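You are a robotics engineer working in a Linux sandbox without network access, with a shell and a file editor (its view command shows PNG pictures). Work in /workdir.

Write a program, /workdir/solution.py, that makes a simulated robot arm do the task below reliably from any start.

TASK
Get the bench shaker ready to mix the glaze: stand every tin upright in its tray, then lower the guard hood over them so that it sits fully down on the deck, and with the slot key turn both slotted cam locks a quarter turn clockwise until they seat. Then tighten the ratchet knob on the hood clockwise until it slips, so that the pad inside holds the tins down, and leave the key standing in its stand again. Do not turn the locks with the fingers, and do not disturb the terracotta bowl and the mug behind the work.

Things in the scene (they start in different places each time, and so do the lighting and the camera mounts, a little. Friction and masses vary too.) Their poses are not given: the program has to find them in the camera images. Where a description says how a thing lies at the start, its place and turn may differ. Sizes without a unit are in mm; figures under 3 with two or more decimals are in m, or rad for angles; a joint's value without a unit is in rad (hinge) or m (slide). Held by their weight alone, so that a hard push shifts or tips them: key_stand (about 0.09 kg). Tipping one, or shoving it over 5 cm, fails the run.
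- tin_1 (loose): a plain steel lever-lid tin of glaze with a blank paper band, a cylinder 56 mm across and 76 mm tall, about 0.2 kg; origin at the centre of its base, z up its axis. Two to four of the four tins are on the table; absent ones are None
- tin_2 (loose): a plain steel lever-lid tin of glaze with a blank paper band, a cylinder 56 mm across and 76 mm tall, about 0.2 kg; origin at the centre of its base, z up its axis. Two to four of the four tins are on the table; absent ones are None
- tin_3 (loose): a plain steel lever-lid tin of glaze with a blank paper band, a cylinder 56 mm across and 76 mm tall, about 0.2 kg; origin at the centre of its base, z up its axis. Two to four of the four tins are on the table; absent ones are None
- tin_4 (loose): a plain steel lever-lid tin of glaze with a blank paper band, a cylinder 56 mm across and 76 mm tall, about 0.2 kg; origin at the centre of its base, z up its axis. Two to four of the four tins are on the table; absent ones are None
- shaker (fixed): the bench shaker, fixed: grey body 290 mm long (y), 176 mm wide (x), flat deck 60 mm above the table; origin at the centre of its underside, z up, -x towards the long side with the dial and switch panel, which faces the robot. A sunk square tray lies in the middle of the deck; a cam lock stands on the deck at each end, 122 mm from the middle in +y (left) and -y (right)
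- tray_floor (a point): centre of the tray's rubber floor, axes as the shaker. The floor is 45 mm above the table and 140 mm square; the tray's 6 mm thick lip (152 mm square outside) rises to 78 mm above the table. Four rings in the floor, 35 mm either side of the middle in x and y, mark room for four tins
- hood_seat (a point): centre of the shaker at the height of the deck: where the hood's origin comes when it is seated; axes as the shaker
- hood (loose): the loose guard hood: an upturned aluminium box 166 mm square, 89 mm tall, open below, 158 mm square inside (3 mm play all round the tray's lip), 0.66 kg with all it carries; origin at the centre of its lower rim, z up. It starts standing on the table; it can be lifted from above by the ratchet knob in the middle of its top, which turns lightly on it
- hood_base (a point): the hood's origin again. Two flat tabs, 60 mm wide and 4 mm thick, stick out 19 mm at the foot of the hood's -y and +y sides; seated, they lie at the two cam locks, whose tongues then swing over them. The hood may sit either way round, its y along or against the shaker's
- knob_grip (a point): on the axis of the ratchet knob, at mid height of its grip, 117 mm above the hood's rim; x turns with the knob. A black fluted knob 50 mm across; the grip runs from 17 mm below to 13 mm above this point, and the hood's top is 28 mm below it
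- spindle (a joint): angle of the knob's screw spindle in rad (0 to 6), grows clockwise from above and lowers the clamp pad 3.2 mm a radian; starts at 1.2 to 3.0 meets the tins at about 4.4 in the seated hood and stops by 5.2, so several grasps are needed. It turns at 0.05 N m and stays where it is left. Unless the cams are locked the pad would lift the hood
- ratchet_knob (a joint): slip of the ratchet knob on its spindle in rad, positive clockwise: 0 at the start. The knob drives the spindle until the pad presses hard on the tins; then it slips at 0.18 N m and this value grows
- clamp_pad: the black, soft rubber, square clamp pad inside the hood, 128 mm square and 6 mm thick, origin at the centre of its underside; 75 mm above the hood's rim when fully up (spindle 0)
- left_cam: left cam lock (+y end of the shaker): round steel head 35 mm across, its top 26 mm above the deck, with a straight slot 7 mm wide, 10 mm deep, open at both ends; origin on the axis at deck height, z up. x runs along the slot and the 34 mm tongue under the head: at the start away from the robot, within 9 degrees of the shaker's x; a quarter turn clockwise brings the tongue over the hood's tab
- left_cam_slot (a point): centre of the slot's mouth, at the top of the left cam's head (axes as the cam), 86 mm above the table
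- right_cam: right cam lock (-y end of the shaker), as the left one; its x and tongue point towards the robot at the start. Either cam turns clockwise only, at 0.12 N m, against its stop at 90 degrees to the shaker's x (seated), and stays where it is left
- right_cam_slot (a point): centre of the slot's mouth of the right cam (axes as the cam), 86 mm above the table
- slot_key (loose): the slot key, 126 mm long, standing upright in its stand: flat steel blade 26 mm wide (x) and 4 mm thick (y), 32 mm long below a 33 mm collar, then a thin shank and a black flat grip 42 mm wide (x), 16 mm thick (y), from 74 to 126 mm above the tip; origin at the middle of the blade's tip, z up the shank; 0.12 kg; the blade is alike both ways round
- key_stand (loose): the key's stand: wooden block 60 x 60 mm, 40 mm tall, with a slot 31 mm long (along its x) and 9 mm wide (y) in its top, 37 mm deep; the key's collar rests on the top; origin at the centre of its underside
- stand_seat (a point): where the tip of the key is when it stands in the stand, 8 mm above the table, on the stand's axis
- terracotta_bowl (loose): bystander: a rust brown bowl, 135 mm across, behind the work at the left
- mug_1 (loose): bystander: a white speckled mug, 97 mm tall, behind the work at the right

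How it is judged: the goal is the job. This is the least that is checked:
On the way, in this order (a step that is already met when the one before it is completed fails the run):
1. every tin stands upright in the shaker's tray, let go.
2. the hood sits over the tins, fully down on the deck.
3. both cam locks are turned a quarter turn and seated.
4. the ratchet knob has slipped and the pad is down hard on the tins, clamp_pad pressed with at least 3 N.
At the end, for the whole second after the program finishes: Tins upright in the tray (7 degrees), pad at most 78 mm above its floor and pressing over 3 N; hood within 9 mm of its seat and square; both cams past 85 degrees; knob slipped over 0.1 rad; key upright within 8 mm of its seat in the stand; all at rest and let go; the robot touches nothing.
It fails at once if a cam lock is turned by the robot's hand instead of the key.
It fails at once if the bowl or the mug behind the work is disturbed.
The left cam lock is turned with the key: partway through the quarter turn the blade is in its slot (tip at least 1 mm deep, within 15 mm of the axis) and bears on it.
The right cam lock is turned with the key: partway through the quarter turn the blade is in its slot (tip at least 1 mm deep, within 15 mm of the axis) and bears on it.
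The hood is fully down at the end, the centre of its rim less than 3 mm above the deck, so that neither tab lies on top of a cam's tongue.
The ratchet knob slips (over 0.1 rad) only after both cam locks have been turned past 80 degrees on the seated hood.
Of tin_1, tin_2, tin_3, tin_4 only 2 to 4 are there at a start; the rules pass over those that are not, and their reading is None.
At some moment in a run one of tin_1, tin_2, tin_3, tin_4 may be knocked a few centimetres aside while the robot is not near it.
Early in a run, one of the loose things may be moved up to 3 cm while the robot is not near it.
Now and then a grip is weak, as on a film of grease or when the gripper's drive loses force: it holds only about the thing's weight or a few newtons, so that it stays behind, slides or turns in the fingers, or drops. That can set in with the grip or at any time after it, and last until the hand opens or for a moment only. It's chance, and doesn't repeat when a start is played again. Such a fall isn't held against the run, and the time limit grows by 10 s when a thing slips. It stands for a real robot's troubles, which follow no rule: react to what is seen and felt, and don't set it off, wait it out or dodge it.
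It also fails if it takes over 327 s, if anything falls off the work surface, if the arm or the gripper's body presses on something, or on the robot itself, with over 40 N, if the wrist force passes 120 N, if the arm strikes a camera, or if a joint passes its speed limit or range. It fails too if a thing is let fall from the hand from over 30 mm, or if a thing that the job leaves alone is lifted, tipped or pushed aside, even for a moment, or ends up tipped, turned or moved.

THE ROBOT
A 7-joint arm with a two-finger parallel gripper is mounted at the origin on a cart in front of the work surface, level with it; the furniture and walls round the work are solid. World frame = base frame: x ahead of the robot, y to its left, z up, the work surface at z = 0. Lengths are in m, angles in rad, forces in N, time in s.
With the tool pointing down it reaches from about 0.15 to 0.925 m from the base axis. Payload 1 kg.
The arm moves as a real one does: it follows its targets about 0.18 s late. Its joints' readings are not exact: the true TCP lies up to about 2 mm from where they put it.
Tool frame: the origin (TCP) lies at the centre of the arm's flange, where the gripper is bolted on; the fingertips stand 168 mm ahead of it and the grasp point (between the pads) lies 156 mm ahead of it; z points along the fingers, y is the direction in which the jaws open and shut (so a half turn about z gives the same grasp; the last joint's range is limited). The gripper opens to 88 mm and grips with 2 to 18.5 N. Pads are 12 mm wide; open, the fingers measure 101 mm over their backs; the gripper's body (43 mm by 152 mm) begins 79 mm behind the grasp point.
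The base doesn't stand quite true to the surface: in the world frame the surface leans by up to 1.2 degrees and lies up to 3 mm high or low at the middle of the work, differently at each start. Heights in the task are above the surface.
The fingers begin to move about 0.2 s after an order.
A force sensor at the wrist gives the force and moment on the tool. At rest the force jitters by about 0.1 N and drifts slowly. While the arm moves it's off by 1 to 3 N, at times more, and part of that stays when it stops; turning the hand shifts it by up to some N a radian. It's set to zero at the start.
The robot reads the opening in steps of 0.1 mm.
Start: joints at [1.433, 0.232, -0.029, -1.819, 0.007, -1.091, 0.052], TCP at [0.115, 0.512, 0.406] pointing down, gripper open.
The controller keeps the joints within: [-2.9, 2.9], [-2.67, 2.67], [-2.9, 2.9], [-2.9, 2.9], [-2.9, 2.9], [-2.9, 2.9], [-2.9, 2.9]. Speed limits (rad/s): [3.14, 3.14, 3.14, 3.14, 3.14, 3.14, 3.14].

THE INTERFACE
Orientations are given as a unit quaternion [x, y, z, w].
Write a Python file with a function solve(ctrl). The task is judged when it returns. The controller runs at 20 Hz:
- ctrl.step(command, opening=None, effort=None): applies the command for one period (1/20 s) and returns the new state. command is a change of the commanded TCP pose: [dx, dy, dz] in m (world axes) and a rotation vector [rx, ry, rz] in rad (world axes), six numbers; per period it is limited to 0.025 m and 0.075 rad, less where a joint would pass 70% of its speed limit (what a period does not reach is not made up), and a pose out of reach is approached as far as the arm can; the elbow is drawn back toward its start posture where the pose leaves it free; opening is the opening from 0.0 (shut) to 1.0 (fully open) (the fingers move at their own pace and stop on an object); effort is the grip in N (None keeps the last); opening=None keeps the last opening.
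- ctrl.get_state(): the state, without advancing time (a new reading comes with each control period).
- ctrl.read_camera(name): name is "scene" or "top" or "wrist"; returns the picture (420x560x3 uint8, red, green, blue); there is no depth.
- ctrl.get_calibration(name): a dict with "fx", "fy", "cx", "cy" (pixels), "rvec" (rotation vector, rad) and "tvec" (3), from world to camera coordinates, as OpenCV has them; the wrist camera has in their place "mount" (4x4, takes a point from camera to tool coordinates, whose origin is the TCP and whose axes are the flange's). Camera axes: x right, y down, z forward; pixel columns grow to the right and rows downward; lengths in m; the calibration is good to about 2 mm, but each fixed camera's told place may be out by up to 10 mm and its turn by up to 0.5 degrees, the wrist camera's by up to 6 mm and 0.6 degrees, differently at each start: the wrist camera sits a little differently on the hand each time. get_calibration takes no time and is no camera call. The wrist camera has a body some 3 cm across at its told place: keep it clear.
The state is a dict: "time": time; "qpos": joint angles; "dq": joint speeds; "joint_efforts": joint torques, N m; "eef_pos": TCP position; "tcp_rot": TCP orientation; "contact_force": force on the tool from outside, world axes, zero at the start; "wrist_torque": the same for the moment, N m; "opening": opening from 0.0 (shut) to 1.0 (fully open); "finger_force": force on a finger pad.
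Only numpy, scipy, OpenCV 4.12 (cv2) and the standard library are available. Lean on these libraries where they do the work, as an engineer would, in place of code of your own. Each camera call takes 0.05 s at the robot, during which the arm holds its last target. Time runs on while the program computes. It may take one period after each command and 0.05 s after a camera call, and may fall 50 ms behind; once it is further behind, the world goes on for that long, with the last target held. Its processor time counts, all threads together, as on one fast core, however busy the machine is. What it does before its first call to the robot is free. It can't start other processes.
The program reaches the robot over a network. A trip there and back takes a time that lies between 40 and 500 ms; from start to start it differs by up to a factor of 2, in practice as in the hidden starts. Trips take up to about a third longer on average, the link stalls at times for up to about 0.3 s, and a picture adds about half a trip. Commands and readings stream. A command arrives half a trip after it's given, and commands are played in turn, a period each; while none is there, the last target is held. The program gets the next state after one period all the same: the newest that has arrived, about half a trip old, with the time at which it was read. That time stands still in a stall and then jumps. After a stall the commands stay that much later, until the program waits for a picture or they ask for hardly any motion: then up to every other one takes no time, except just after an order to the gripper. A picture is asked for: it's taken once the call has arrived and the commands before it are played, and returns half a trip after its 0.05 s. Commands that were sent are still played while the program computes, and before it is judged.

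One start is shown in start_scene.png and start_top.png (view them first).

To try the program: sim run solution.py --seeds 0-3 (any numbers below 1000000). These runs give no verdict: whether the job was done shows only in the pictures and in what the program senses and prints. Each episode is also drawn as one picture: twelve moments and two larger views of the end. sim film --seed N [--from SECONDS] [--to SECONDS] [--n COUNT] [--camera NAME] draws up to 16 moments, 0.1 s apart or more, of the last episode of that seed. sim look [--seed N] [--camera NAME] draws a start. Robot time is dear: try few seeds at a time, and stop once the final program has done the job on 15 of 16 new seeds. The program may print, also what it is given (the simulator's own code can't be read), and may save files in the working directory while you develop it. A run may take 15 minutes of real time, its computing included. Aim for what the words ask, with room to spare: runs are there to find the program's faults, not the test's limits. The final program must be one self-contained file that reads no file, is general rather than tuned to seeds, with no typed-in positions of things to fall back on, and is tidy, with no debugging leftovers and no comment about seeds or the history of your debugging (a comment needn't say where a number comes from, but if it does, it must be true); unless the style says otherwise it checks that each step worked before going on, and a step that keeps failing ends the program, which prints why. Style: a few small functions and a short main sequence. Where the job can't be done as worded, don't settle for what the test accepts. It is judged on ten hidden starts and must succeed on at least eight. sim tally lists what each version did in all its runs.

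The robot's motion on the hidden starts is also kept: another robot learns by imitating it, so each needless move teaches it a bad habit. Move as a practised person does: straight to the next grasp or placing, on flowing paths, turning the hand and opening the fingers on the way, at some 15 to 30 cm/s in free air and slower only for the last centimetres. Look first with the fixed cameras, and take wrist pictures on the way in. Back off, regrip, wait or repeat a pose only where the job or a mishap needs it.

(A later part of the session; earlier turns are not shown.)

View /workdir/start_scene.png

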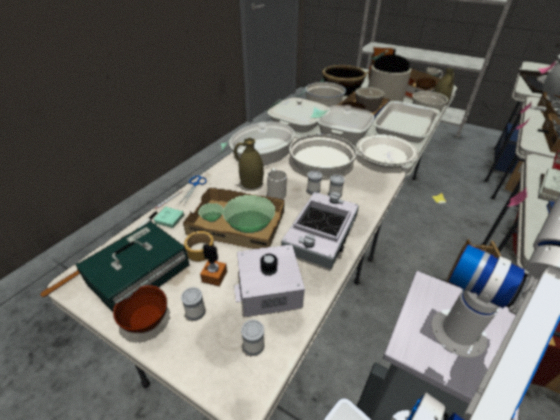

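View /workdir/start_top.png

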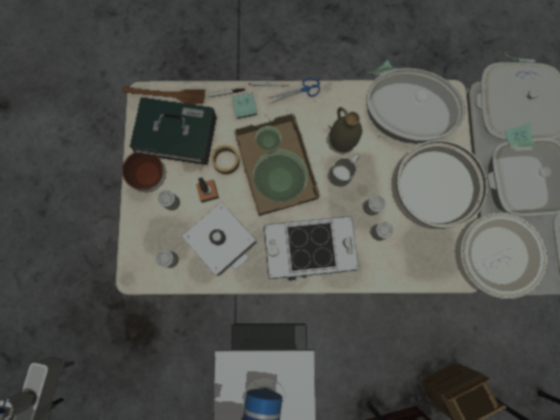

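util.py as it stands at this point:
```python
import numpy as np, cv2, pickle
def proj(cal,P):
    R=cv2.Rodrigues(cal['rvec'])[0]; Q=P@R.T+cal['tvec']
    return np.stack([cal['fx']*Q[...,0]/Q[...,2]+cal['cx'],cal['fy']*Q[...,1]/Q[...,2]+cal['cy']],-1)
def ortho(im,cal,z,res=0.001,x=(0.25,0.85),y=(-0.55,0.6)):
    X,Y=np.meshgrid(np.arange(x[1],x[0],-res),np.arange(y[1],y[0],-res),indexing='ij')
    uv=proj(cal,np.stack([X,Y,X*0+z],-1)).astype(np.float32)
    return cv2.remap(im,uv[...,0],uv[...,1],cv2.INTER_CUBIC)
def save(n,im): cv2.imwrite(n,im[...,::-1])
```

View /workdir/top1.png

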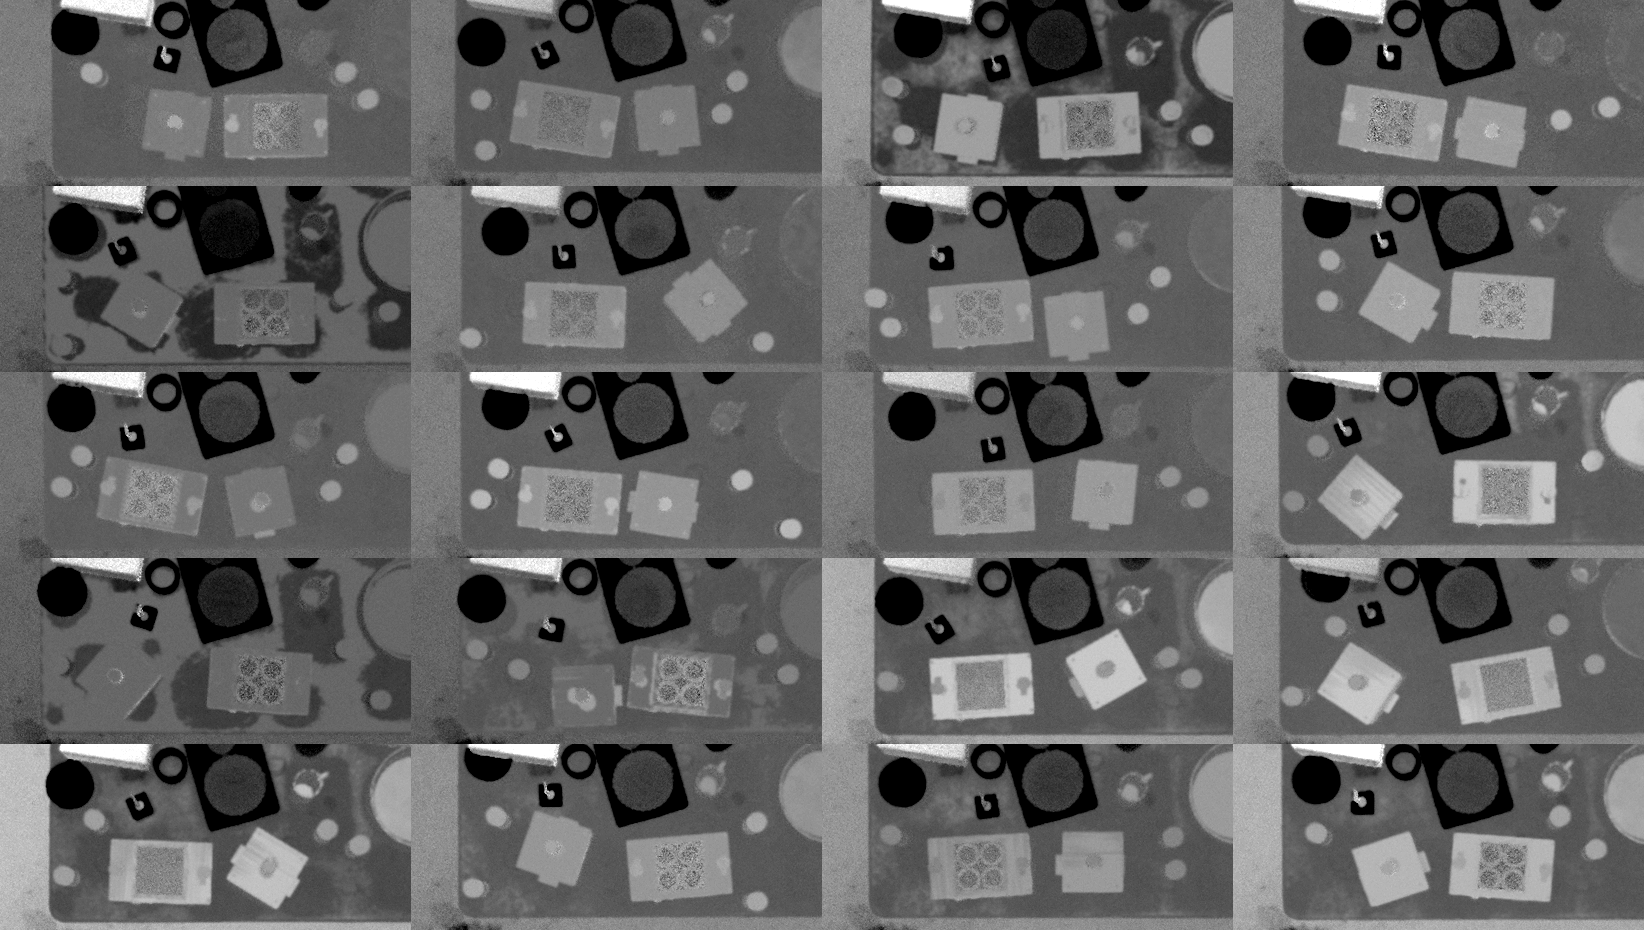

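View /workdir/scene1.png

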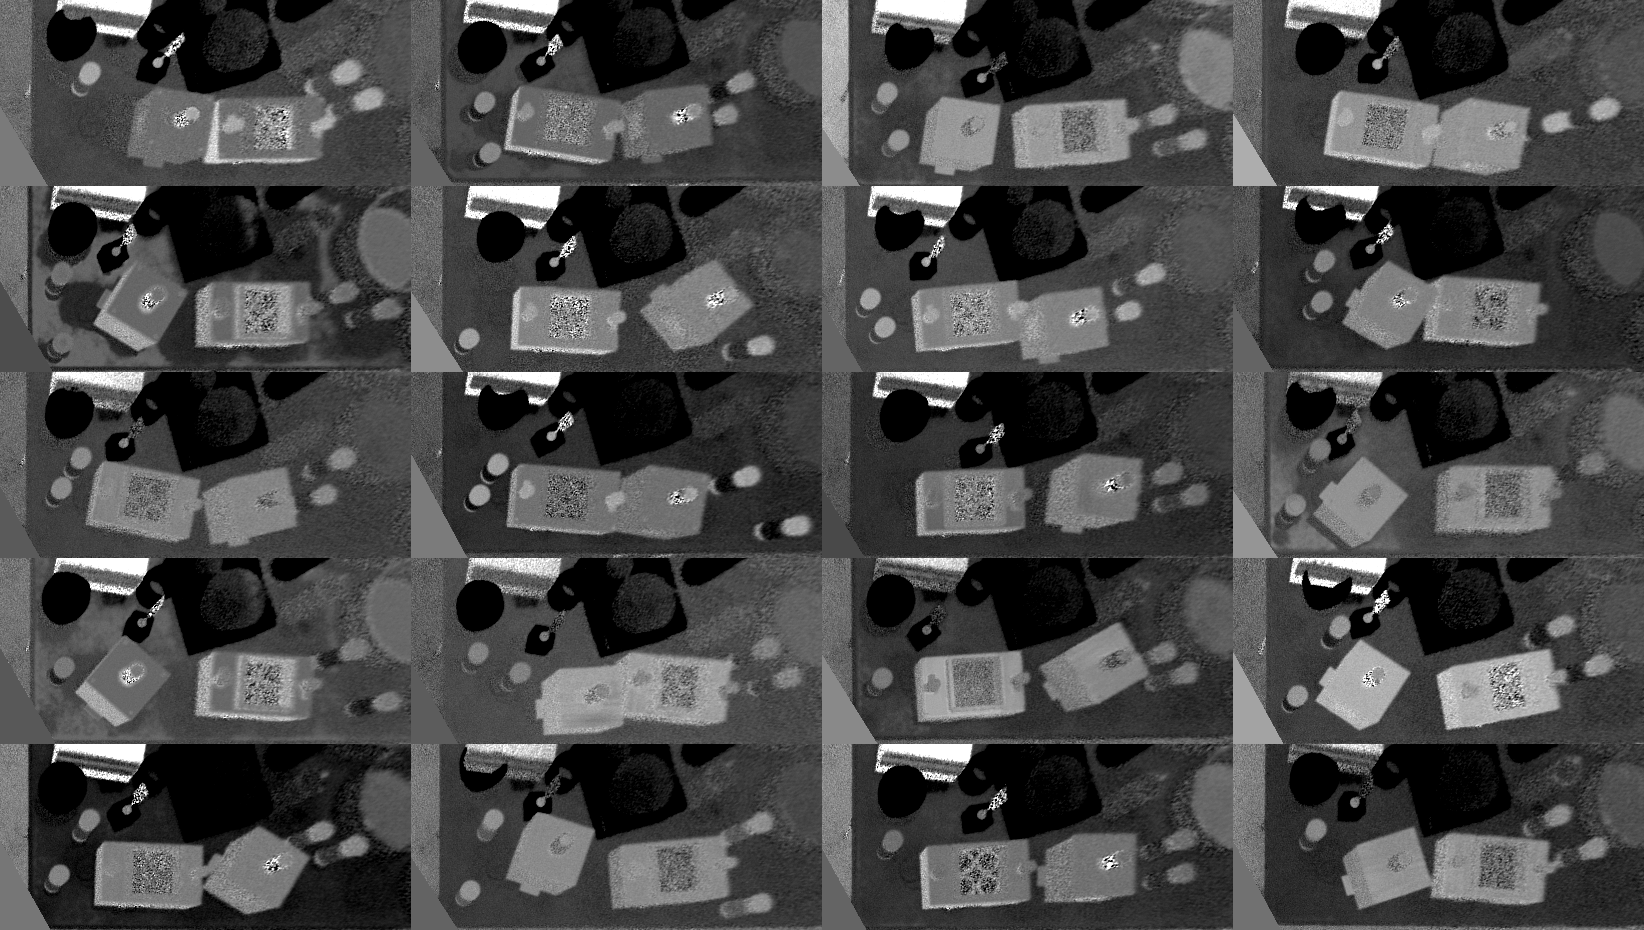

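```bash
cd /workdir; cat >> an1.py <<'E'
def grid(im,hx,hy,res,st=.01):
    im=im.copy()
    for v in np.arange(-20,21)*st:
        r=int(round((hx-v)/res)); q=int(round((hy-v)/res))
        if 0<=r<im.shape[0]: im[r,::4]=(255,0,0) if v else (0,255,0)
        if 0<=q<im.shape[1]: im[::4,q]=(255,0,0) if v else (0,255,0)
    return im
H=T([.4465,-.164,.003,.0093,.0035,-.08])
K=T([.66,.203,.006,.0093,.0035,.52])
save('a.png',np.vstack([np.hstack([grid(orth(t,H,h,.11,.11,.0004),.11,.11,.0004,.02) for t,h in[('hood',.089),('hood2',.089),('hood',.13)]]),
  np.hstack([grid(orth('key',K,.04,.055,.055,.0002),.055,.055,.0002),grid(orth('key',K,.134,.055,.055,.0002),.055,.055,.0002),grid(orth('tin',T([.55,.41,.008,0,0,0]),.076,.055,.055,.0002),.055,.055,.0002)])]))
z=lambda t,y0,y1,x0,x1,k:cv2.resize(np.clip((V[t][0][y0:y1,x0:x1]/255.)**.6*255,0,255).astype(np.uint8),None,fx=k,fy=k,interpolation=cv2.INTER_CUBIC)
save('b.png',np.vstack([z('hood2',250,420,20,420,4),np.hstack([z('key',160,280,200,300,5),z('sh2',95,215,0,120,5),z('camL',170,290,0,100,5)])]))
E
python3 an1.py >/dev/null
```

View /workdir/a.png

View /workdir/b.png

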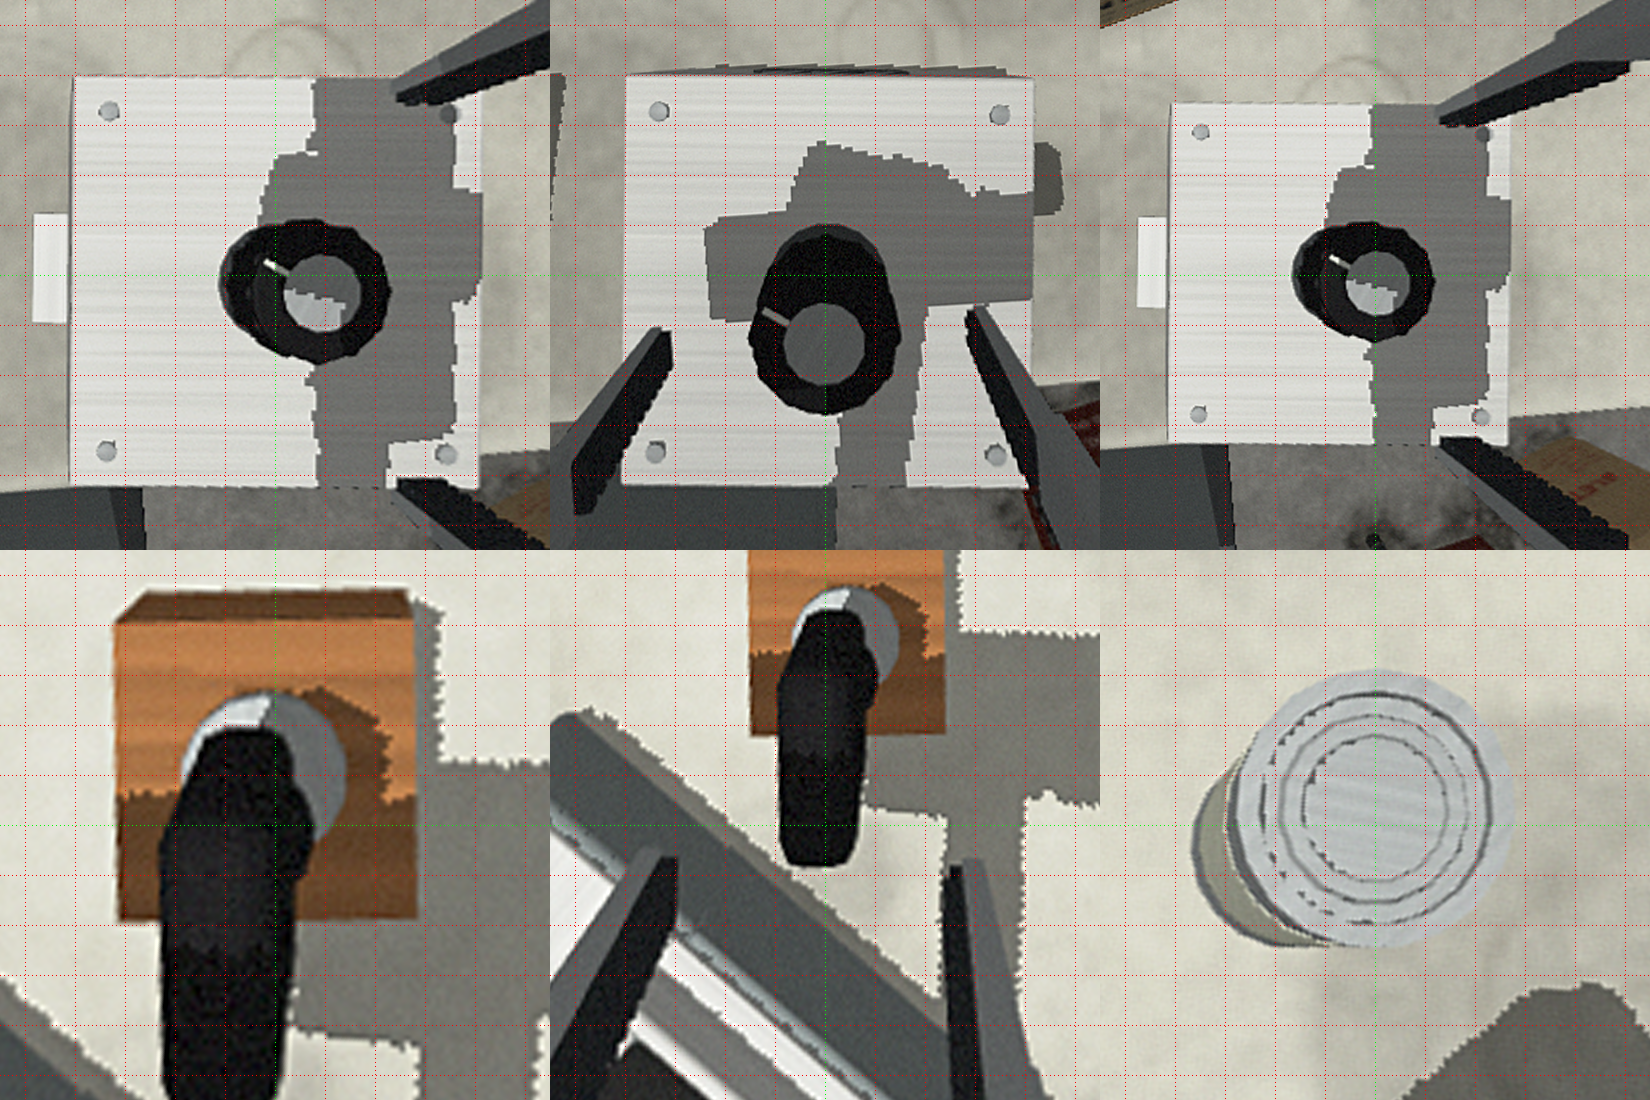

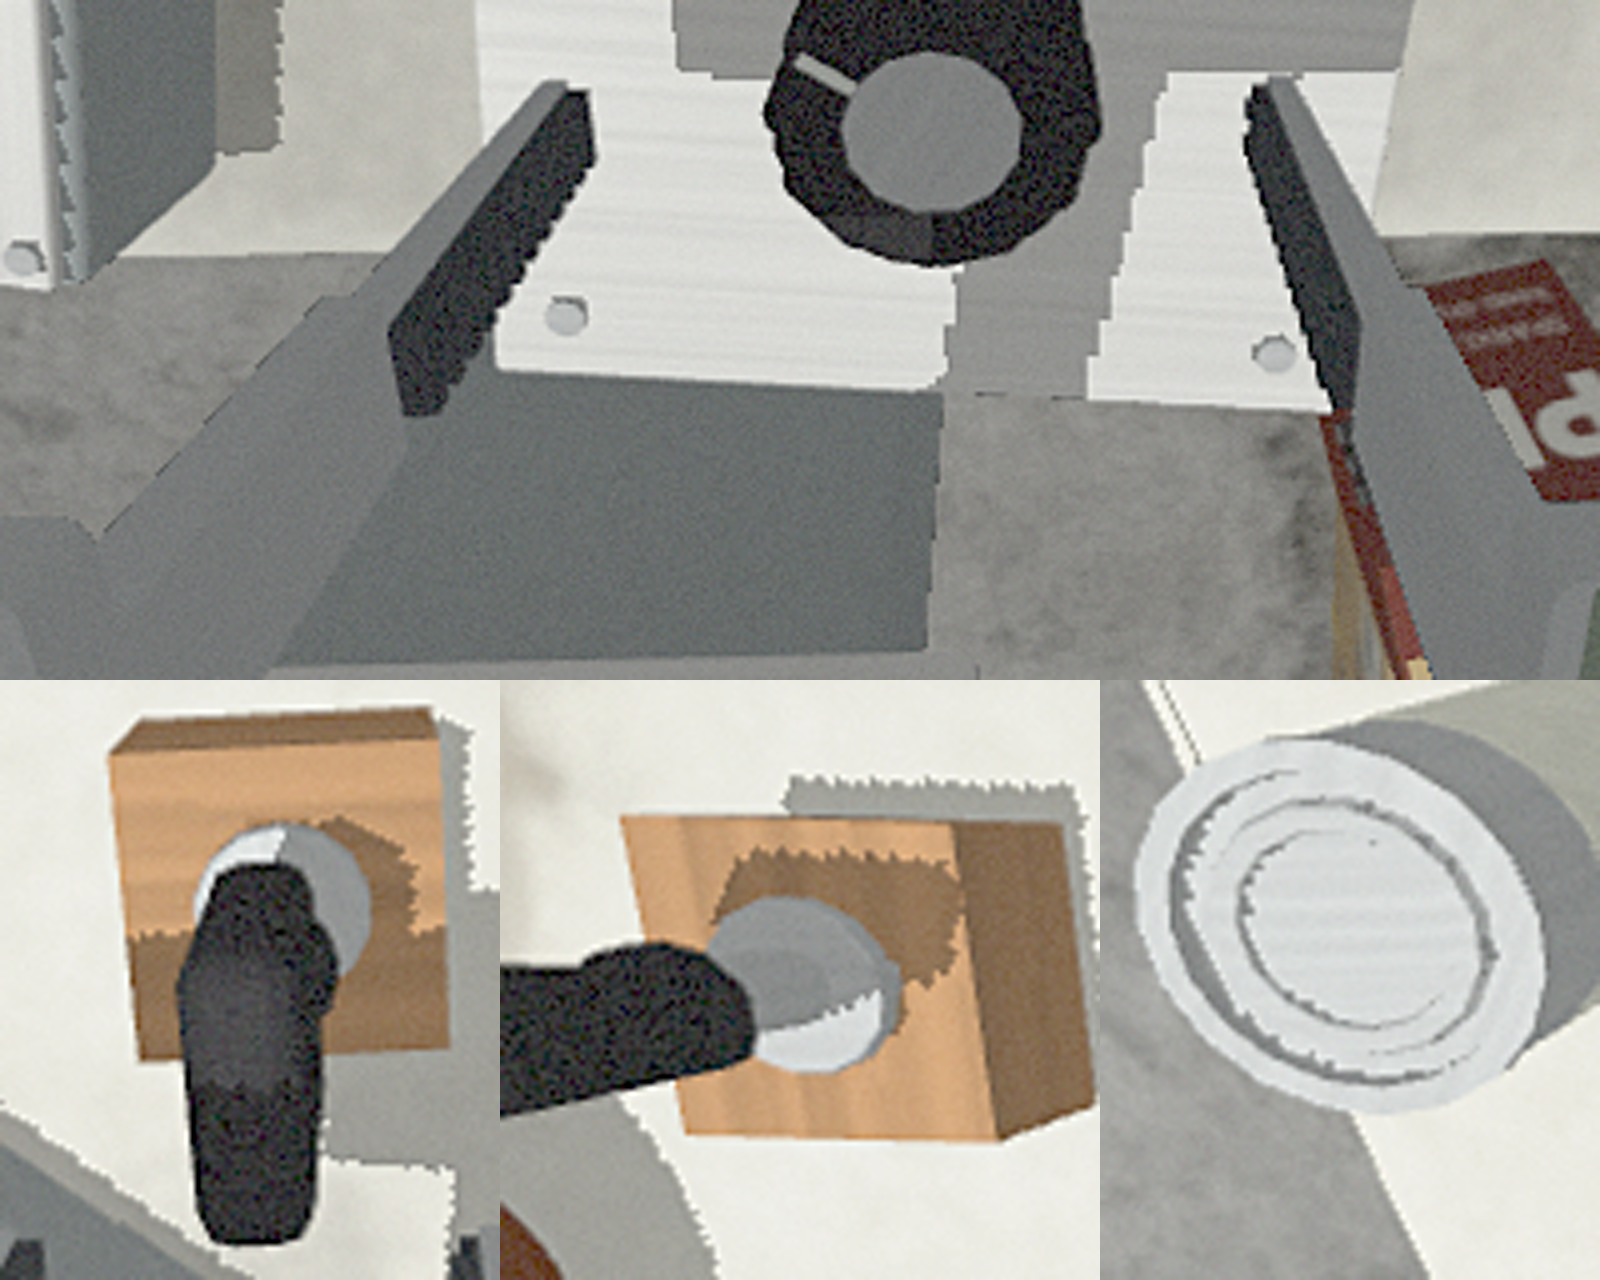

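```bash
cd /workdir; cat > p0.py <<'E'
"""Loads the bench shaker: tins into the tray, hood on, cams locked, knob tightened.

The fixed cameras give the rough layout. The wrist camera refines it by fitting edge
models, and its own mount is calibrated along the way on the finger pads and the shaker.
Poses are 4x4 matrices. The hand frame lies at the grasp point, with z up the fingers'
shafts, y along the jaws' travel and x towards the wrist camera.
"""
from collections import namedtuple

import cv2
import numpy as np
from scipy.spatial.transform import Rotation

MM = 0.001
DEG = np.pi / 180


class Failure(Exception):
    """A step of the job that cannot be completed."""


# ---------------------------------------------------------------- geometry

inv = np.linalg.inv
norm = np.linalg.norm


def frame(x=0.0, y=0.0, z=0.0, yaw=0.0):
    c, s = np.cos(yaw), np.sin(yaw)
    return np.array([[c, -s, 0, x], [s, c, 0, y], [0, 0, 1, z], [0, 0, 0, 1.0]])


def from_twist(twist):
    """Pose from a shift followed by a rotation vector."""
    pose = frame(*twist[:3])
    pose[:3, :3] = cv2.Rodrigues(np.array(twist[3:], float))[0]
    return pose


def to_twist(pose):
    return np.r_[pose[:3, 3], Rotation.from_matrix(pose[:3, :3]).as_rotvec()]


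def adjoint(pose):
    rot = pose[:3, :3]
    return np.block([[rot, np.cross(pose[:3, 3], rot.T).T], [np.zeros((3, 3)), rot]])


def apply(pose, points):
    return points @ pose[:3, :3].T + pose[:3, 3]


def yaw_of(pose):
    return np.arctan2(pose[1, 0] - pose[0, 1], pose[0, 0] + pose[1, 1])


def wrap(angle, period=2 * np.pi):
    return (angle + period / 2) % period - period / 2


def raised(pose, height):
    return pose @ frame(z=height)


def gap(a, b):
    """Horizontal distance between two poses."""
    return norm(a[:2, 3] - b[:2, 3])


def spread(xy, z, tilt, yaw):
    """Covariance of a pose, from standard deviations in mm and degrees."""
    return np.diag(np.r_[np.array([xy, xy, z]) * MM, np.array([tilt, tilt, yaw]) * DEG] ** 2)


# ---------------------------------------------------------------- shapes (sizes in mm)

# An edge sample is a row: point, tangent, kind. Outlines run anticlockwise from above.
ANY, DARK_INSIDE, LIGHT_INSIDE, LIGHT_LINE = 0, 1, -1, 2
Shape = namedtuple("Shape", "edges boxes")


def outline(corners, kind=ANY, pitch=4.0, closed=False):
    corners = np.array(corners, float)
    ends = np.roll(corners, -1, 0) if closed else corners[1:]
    rows = []
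    for a, b in zip(corners, ends):
        count = max(2, round(norm(b - a) / pitch))
        rows += [np.r_[(a + (b - a) * (i + 0.5) / count) * MM, (b - a) / norm(b - a), kind]
                 for i in range(count)]
    return np.array(rows)


def rectangle(half_x, half_y, z, kind=ANY, pitch=4.0):
    corners = [(half_x * i, half_y * j, z) for i, j in ((1, 1), (-1, 1), (-1, -1), (1, -1))]
    return outline(corners, kind, pitch, closed=True)


def circle(radius, z, kind=ANY, count=32, at=(0, 0)):
    a = (np.arange(count) + 0.5) * 2 * np.pi / count
    c, s, one = np.cos(a), np.sin(a), np.ones(count)
    points = np.c_[at[0] + radius * c, at[1] + radius * s, z * one] * MM
    return np.c_[points, -s, c, 0 * one, kind * one]


def box(half_x, half_y, low, high, at=(0, 0)):
    return np.array([[at[0] - half_x, at[1] - half_y, low],
                     [at[0] + half_x, at[1] + half_y, high]]) * MM


def shape(edges, boxes=()):
    """Edges to look for, and solid boxes that hide edges."""
    return Shape(np.vstack(edges), list(boxes))


def corners(x, y):
    return [(x, y), (-x, -y), (x, -y), (-x, y)]
E
cat > p2.py <<'E'


# ---------------------------------------------------------------- pictures

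Fit = namedtuple("Fit", "pose cov support")


def sample(image, uv):
    """Bilinear image values at a 2-d array of pixel positions."""
    return cv2.remap(image, uv.astype(np.float32), None, cv2.INTER_LINEAR)


class View:
    """One picture, with the pose of the camera that took it."""

    def __init__(self, image, lens, pose, solids=()):
        self.pose, self.solids = pose, list(solids)
        self.focal = np.array([lens["fx"], lens["fy"]], np.float32)
        self.centre = np.array([lens["cx"], lens["cy"]], np.float32)
        mix = np.array([[1 / 3, 1 / 3, 1 / 3], [-0.5, -0.5, 1]], np.float32)
        grey, blue = cv2.split(cv2.transform(image.astype(np.float32), mix))
        self.grey = cv2.GaussianBlur(grey, (0, 0), 0.6)
        self.light = np.log(self.grey + 25)
        # Bare metal is bluer than the table and wood less blue, in light and shadow alike.
        self.blue = cv2.GaussianBlur(blue / (grey + 25), (0, 0), 0.9)
        self.fields = {}

    def project(self, points):
        local = apply(inv(self.pose), points)
        return local[..., :2] / np.maximum(local[..., 2:], 0.01) * self.focal + self.centre

    def unhidden(self, points, solids):
        """Which points lie in the picture, clear of the given (pose, shape) solids."""
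        uv = self.project(points)
        seen = ((uv > 4) & (uv < np.array(self.grey.shape[::-1]) - 5)).all(1)
        for pose, solid in solids:
            eye = apply(inv(pose), self.pose[:3, 3])
            rays = apply(inv(pose), points) - eye + 1e-9
            for bounds in solid.boxes:
                cuts = (bounds - eye)[:, None] / rays
                enter, leave = cuts.min(0).max(1), cuts.max(0).min(1)
                seen &= ~((enter < leave) & (enter < 0.995) & (leave > 0))
        return seen

    def visible_edges(self, thing, pose):
        points = apply(pose, thing.edges[:, :3])
        return thing.edges[self.unhidden(points, self.solids + [(pose, thing)])]

    def trace(self, edges, pose, shifts):
        """Pixels and outward image normals of edges, for each world shift of the pose."""
        local = inv(self.pose) @ pose
        points = apply(local, edges[:, :3]).T.astype(np.float32)
        moves = (shifts @ self.pose[:3, :3]).T.astype(np.float32)
        x, y, z = points[:, None, :] + moves[:, :, None]
        tx, ty, tz = (local[:3, :3] @ edges[:, 3:6].T).astype(np.float32)
        x, y = x / z, y / z
        nx, ny = y * tz - ty, tx - x * tz
        length = np.hypot(nx, ny) + 1e-9
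        return np.dstack([x, y]) * self.focal + self.centre, nx / length, ny / length

    def field(self, blur):
        """Per pixel: the edge direction as a doubled angle, and the brightness slope."""
        if blur not in self.fields:
            slopes = []
            for channel, gain in ((self.light, 1.0), (self.blue, 3.0)):
                smooth = cv2.GaussianBlur(channel, (0, 0), blur)
                slopes += [cv2.Sobel(smooth, -1, *d, scale=gain * blur / 8) for d in ((1, 0), (0, 1))]
            lx, ly, bx, by = slopes
            xx, yy, xy = lx * lx + bx * bx, ly * ly + by * by, lx * ly + bx * by
            power, steep = xx + yy + 0.03 ** 2, np.sqrt(lx * lx + ly * ly + 0.1 ** 2)
            self.fields[blur] = cv2.merge([(xx - yy) / power, 2 * xy / power, lx / steep, ly / steep])
        return self.fields[blur]

    def match(self, edges, pose, shifts, blur):
        """How well the picture bears out the edges at each shift, 1 at best."""
        uv, nx, ny = self.trace(edges, pose, shifts)
        cos2, sin2, sx, sy = np.moveaxis(sample(self.field(blur), uv), -1, 0)
        kind = edges[:, 6].astype(np.float32)
        evidence = np.where(abs(kind) == 1, kind * (sx * nx + sy * ny),
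                            cos2 * (nx * nx - ny * ny) + 2 * sin2 * nx * ny)
        return evidence.mean(1)

    def search(self, thing, pose, reach, step, turns=(0.0,), blur=1.5):
        """Best (score, pose) on a grid of level shifts and turns about a guess."""
        ticks = np.arange(-round(reach / step), round(reach / step) + 1) * step
        grid = np.stack(np.meshgrid(ticks, ticks), -1).reshape(-1, 2)
        shifts = grid[norm(grid, axis=1) <= reach * 1.05] @ pose[:3, :2].T
        best = (0.0, pose)
        for turn in turns:
            turned = pose @ frame(yaw=turn)
            edges = self.visible_edges(thing, turned)
            if len(edges) >= 10:
                scores = self.match(edges[::1 + len(edges) // 120], turned, shifts, blur)
                if scores.max() > best[0]:
                    best = (scores.max(), frame(*shifts[scores.argmax()]) @ turned)
        return best

    def snap(self, edges, pose, reach):
        """Signed pixel distance from each edge sample to the picture's edge, and if found."""
        uv, nx, ny = (a[0] for a in self.trace(edges, pose, np.zeros((1, 3))))
        normal, along = np.c_[nx, ny][:, None], np.c_[-ny, nx][:, None]
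        ticks = np.arange(-reach - 1.5, reach + 1.6, 0.5)
        lines = [uv[:, None] + ticks[:, None] * normal + side * along for side in (-1.2, 0, 1.2)]
        grey, blue = (np.mean([sample(c, line) for line in lines], 0) for c in (self.grey, self.blue))
        slope, tint = grey[:, 3:-1] - grey[:, 1:-3], 250 * (blue[:, 3:-1] - blue[:, 1:-3])
        ridge = 2 * grey[:, 2:-2] - grey[:, 4:] - grey[:, :-4]
        kind, ticks = edges[:, 6:], ticks[2:-2]
        response = np.select([kind == ANY, kind == LIGHT_LINE], [np.hypot(slope, tint), ridge],
                             kind * slope)
        before, peak, after = response[:, :-2], response[:, 1:-1], response[:, 2:]
        merit = np.where((peak >= before) & (peak > after) & (peak > 3.0),
                         np.sqrt(abs(peak)) * np.exp(-(ticks[1:-1] / reach) ** 2), 0)
        best = merit.argmax(1)
        a, b, c = (r[np.arange(len(best)), best] for r in (before, peak, after))
        offset = ticks[best + 1] + 0.25 * (c - a) / np.maximum(2 * b - a - c, 1e-6)
        found = merit.max(1) > 0
        return np.where(found, offset, 0), found, normal[:, 0]

    def fit(self, thing, prior, cov, start=None, reaches=(5, 3, 2, 2)):
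        """Robust pose fit of a shape's edges, weighed against a prior pose and covariance."""
        pose, stiffness = (prior if start is None else start), inv(cov)
        edges = self.visible_edges(thing, pose)
        if len(edges) < 10:
            return Fit(prior, cov, 0.0)
        for reach in reaches:
            offset, found, normal = self.snap(edges, pose, reach)
            local = inv(self.pose) @ pose
            points, scaled = apply(local, edges[:, :3]), normal * self.focal
            lever = np.c_[scaled, -(scaled * points[:, :2]).sum(1) / points[:, 2]] / points[:, 2:]
            lever = lever @ local[:3, :3]
            jacobian = np.c_[lever, np.cross(edges[:, :3], lever)]
            pull, miss = stiffness @ to_twist(inv(pose) @ prior), offset
            for _ in range(4):
                weight = found / (1 + (miss / (0.3 * reach)) ** 2)
                information = jacobian.T * weight @ jacobian + stiffness
                twist = np.linalg.solve(information, jacobian.T @ (weight * offset) + pull)
                miss = offset - jacobian @ twist
            pose = pose @ from_twist(twist)
        return Fit(pose, inv(information), np.mean(found & (abs(miss) < 1.0)))

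    def blobs(self, channel, z, inner, outer):
        """Over GRID at height z: how far a disc stands out from all sides of a ring round it."""
        plan = sample(channel, self.project(np.dstack([GRID, np.full(GRID.shape[:2], z)])))
        size = 2 * round(inner / CELL) + 1
        disc = cv2.getStructuringElement(cv2.MORPH_ELLIPSE, (size, size)).astype(np.float32)
        patches = cv2.GaussianBlur(plan, (0, 0), 1.5)
        ring = [np.roll(patches, (round(outer / CELL * np.cos(a)), round(outer / CELL * np.sin(a))), (0, 1))
                for a in np.arange(12) * np.pi / 6]
        return cv2.filter2D(plan, -1, disc / disc.sum()) - np.sort(ring, 0)[-4]


CELL = 4 * MM
GRID = np.stack(np.meshgrid(np.arange(0.28, 0.82, CELL), np.arange(-0.58, 0.58, CELL),
                            indexing="ij"), -1)  # the part of the bench within easy reach


def peak(scores):
    """Level pose at the best cell of a map over GRID."""
    return frame(*GRID[np.unravel_index(scores.argmax(), scores.shape)])
E
cat > t1.py <<'E'
exec(open('p0.py').read()); exec(open('p2.py').read())
import pickle,time
from util import save,ortho
np.set_printoptions(precision=3,suppress=True,linewidth=170)
def fixed(d,n):
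    c=d[n+'_cal']; return View(d[n],c,inv(from_twist(np.r_[c['tvec'],c['rvec']])))
TRAY=shape([rectangle(70,70,45,DARK_INSIDE,12),rectangle(70,70,78,DARK_INSIDE,12),rectangle(87,144,59,ANY,14)],[box(76,3,45,77,(0,s*73.5)) for s in(1,-1)]+[box(3,76,45,77,(s*73.5,0)) for s in(1,-1)])
tabs=[outline([(30*s,83*s,4),(30*s,102*s,4),(-30*s,102*s,4),(-30*s,83*s,4)]) for s in(1,-1)]
HOOD=shape([rectangle(82.5,82.5,89,pitch=8),circle(24,130,DARK_INSIDE,16),circle(13,130,LIGHT_INSIDE,12)]+tabs,[box(82,82,0,88)])
LID=circle(28,76,count=24)
res={}
for s in range(40):
    d=pickle.load(open(f'data/g{s}.pkl','rb')); t0=time.time(); top=fixed(d,'top'); sc=fixed(d,'scene')
    def two(m):
        p=peak(m); return p,(m.max(),m[norm(GRID-p[:2,3],axis=2)>.1].max())
    tray,a=two(top.blobs(-top.light,.05,.06,.11))
    knob,b=two(top.blobs(-top.light,.125,.025,.045)-(norm(GRID-tray[:2,3],axis=2)<.15)+np.minimum(top.blobs(top.blue,.125,.06,.0)*0,0))
    stand,c=two(top.blobs(-top.blue,.04,.03,.06))
    s1,tray=top.search(TRAY,tray,.016,.004,np.arange(-40,41,4)*DEG,1); tray=top.fit(TRAY,tray,spread(5,.1,.1,3),reaches=(2,2)).pose
    s2,t2=sc.search(TRAY,tray,.04,.004,(0,),1)
    sc.pose=frame(*(tray-t2)[:3,3])@sc.pose
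    print(s,np.array([a,b,c]).ravel(),'tray',tray[:2,3],round(yaw_of(tray)/DEG),np.array([s1,s2]),(tray-t2)[:2,3],'knob',knob[:2,3],'st',stand[:2,3],round(time.time()-t0,2))
E
python3 t1.py
```

```text
0 [1.147 0.652 0.679 0.648 0.229 0.184] tray [0.485 0.157] -11 [0.816 0.732] [0.013 0.005] knob [0.668 0.196] st [0.748 0.348] 0.08
1 [1.09  0.763 0.687 0.631 0.165 0.162] tray [ 0.467 -0.146] 11 [0.768 0.729] [-0.009  0.002] knob [0.616 0.284] st [0.728 0.416] 0.06
2 [1.176 0.899 0.745 0.609 0.19  0.173] tray [0.481 0.16 ] -8 [0.777 0.72 ] [ 0.015 -0.01 ] knob [0.636 0.12 ] st [0.8   0.052] 0.06
3 [1.061 0.669 0.749 0.624 0.186 0.177] tray [ 0.467 -0.166] 3 [0.752 0.727] [ 0.001 -0.016] knob [0.652 0.152] st [0.656 0.164] 0.06
4 [1.199 0.899 0.775 0.601 0.242 0.158] tray [0.476 0.165] -12 [0.772 0.709] [-0.006  0.009] knob [0.636 0.18 ] st [0.64  0.196] 0.06
5 [1.183 0.706 0.667 0.545 0.234 0.213] tray [ 0.466 -0.16 ] -5 [0.807 0.667] [-0.008  0.001] knob [0.628 0.24 ] st [0.728 0.344] 0.06
6 [0.833 0.58  0.497 0.438 0.178 0.168] tray [0.478 0.156] -3 [0.701 0.738] [-0.008  0.   ] knob [0.632 0.108] st [0.636 0.116] 0.06
7 [1.2   0.75  0.745 0.593 0.249 0.18 ] tray [ 0.474 -0.15 ] -7 [0.777 0.688] [ 0.015 -0.01 ] knob [0.608 0.12 ] st [0.74 0.34] 0.06
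8 [1.12  0.736 0.737 0.493 0.248 0.223] tray [0.474 0.167] 7 [0.837 0.802] [-0.008  0.003] knob [0.636 0.244] st [0.74  0.356] 0.06
9 [1.102 0.711 0.734 0.597 0.195 0.174] tray [ 0.492 -0.144] 7 [0.809 0.719] [ 0.017 -0.006] knob [0.66  0.196] st [0.664 0.208] 0.06
10 [0.862 0.503 0.587 0.542 0.16  0.156] tray [0.484 0.159] -8 [0.787 0.731] [0.001 0.004] knob [ 0.46  -0.248] st [0.792 0.052] 0.06
11 [1.056 0.881 0.605 0.537 0.193 0.184] tray [0.458 0.161] -12 [0.574 0.687] [-0.005 -0.003] knob [ 0.484 -0.188] st [0.62 0.12] 0.06
12 [1.246 0.675 0.692 0.571 0.224 0.168] tray [ 0.472 -0.154] -8 [0.793 0.703] [0.002 0.012] knob [0.632 0.156] st [0.74  0.412] 0.06
13 [0.881 0.502 0.529 0.516 0.162 0.134] tray [ 0.476 -0.142] -5 [0.805 0.735] [0.013 0.007] knob [0.5   0.144] st [0.8   0.052] 0.06
14 [1.097 0.799 0.686 0.606 0.179 0.168] tray [ 0.477 -0.145] 9 [0.824 0.748] [ 0.001 -0.008] knob [0.628 0.18 ] st [0.632 0.192] 0.06
15 [0.849 0.656 0.479 0.406 0.187 0.135] tray [0.479 0.171] -10 [0.682 0.702] [0.009 0.006] knob [0.644 0.204] st [0.664 0.22 ] 0.06
16 [1.161 0.777 0.684 0.671 0.222 0.189] tray [ 0.473 -0.173] -4 [0.823 0.691] [-0.006 -0.024] knob [0.66  0.164] st [0.72 0.34] 0.06
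17 [0.84  0.648 0.625 0.506 0.127 0.117] tray [0.471 0.159] -4 [0.801 0.769] [-0.016  0.005] knob [0.628 0.156] st [0.684 0.412] 0.06
18 [1.131 0.588 0.656 0.594 0.187 0.177] tray [ 0.488 -0.147] -10 [0.767 0.718] [ 0.008 -0.001] knob [0.504 0.188] st [0.684 0.216] 0.06
19 [1.016 0.53  0.515 0.514 0.161 0.156] tray [ 0.478 -0.141] -9 [0.79  0.746] [0.012 0.002] knob [ 0.808 -0.232] st [0.796 0.06 ] 0.06
20 [0.94  0.626 0.549 0.548 0.184 0.162] tray [ 0.471 -0.175] 1 [0.738 0.695] [0.004 0.   ] knob [0.472 0.108] st [0.732 0.396] 0.06
21 [0.805 0.547 0.543 0.508 0.151 0.143] tray [0.49  0.174] -9 [0.716 0.73 ] [0.003 0.02 ] knob [ 0.488 -0.112] st [0.672 0.228] 0.06
22 [1.216 0.671 0.674 0.578 0.217 0.214] tray [ 0.474 -0.149] 3 [0.848 0.718] [ 0.013 -0.015] knob [0.632 0.112] st [0.724 0.332] 0.06
23 [1.101 0.813 0.587 0.49  0.175 0.171] tray [0.48 0.16] -8 [0.818 0.69 ] [ 0.007 -0.009] knob [ 0.452 -0.12 ] st [0.788 0.04 ] 0.06
24 [0.97  0.957 0.566 0.563 0.233 0.165] tray [ 0.47  -0.143] 0 [0.7   0.703] [-0.004  0.004] knob [ 0.788 -0.236] st [0.644 0.264] 0.05
25 [0.722 0.589 0.49  0.392 0.153 0.152] tray [0.464 0.148] -3 [0.703 0.807] [ 0.004 -0.   ] knob [ 0.5  -0.22] st [0.78  0.044] 0.06
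26 [0.946 0.741 0.615 0.47  0.239 0.18 ] tray [0.466 0.162] 4 [0.723 0.735] [-0.003 -0.012] knob [0.612 0.256] st [0.72  0.356] 0.05
27 [1.099 0.699 0.68  0.603 0.282 0.175] tray [ 0.49  -0.155] -4 [0.817 0.698] [ 0.007 -0.021] knob [0.656 0.18 ] st [0.74  0.324] 0.06
28 [1.122 0.702 0.675 0.576 0.199 0.188] tray [0.477 0.181] -11 [0.748 0.726] [ 0.004 -0.001] knob [0.64  0.228] st [0.644 0.236] 0.06
29 [1.142 0.74  0.657 0.548 0.264 0.176] tray [0.465 0.162] -3 [0.765 0.763] [-0.012  0.009] knob [0.64  0.188] st [0.724 0.328] 0.06
30 [0.87  0.623 0.587 0.543 0.167 0.166] tray [0.462 0.153] 3 [0.73  0.795] [-0.011 -0.013] knob [ 0.48  -0.184] st [ 0.816 -0.112] 0.06
31 [1.14  0.529 0.686 0.658 0.229 0.168] tray [ 0.488 -0.163] -1 [0.866 0.677] [0.008 0.008] knob [ 0.808 -0.244] st [0.748 0.384] 0.06
32 [1.171 0.676 0.72  0.605 0.234 0.181] tray [ 0.481 -0.131] -4 [0.688 0.716] [0.005 0.02 ] knob [0.652 0.192] st [0.66 0.2 ] 0.06
33 [1.166 0.697 0.628 0.62  0.196 0.193] tray [ 0.478 -0.159] -6 [0.715 0.677] [0.013 0.007] knob [0.616 0.2  ] st [0.624 0.208] 0.06
34 [0.805 0.658 0.458 0.437 0.147 0.128] tray [0.465 0.159] 4 [0.805 0.789] [-0.011 -0.009] knob [ 0.508 -0.192] st [0.628 0.276] 0.06
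35 [0.805 0.726 0.566 0.553 0.22  0.133] tray [ 0.467 -0.167] 11 [0.788 0.797] [0.002 0.013] knob [0.656 0.196] st [0.748 0.332] 0.06
36 [0.901 0.801 0.603 0.508 0.171 0.138] tray [0.468 0.156] -2 [0.78 0.79] [-0.    -0.008] knob [0.648 0.204] st [0.652 0.216] 0.06
37 [1.135 0.722 0.741 0.643 0.412 0.2  ] tray [ 0.481 -0.153] 4 [0.795 0.71 ] [0.008 0.005] knob [0.668 0.2  ] st [0.764 0.376] 0.06
38 [0.944 0.638 0.641 0.532 0.161 0.157] tray [0.482 0.165] 4 [0.742 0.772] [0.011 0.013] knob [0.636 0.128] st [0.652 0.144] 0.06
39 [1.175 0.631 0.67  0.586 0.186 0.146] tray [ 0.48  -0.155] -4 [0.836 0.739] [-0.004  0.   ] knob [0.648 0.228] st [0.66  0.244] 0.06
```

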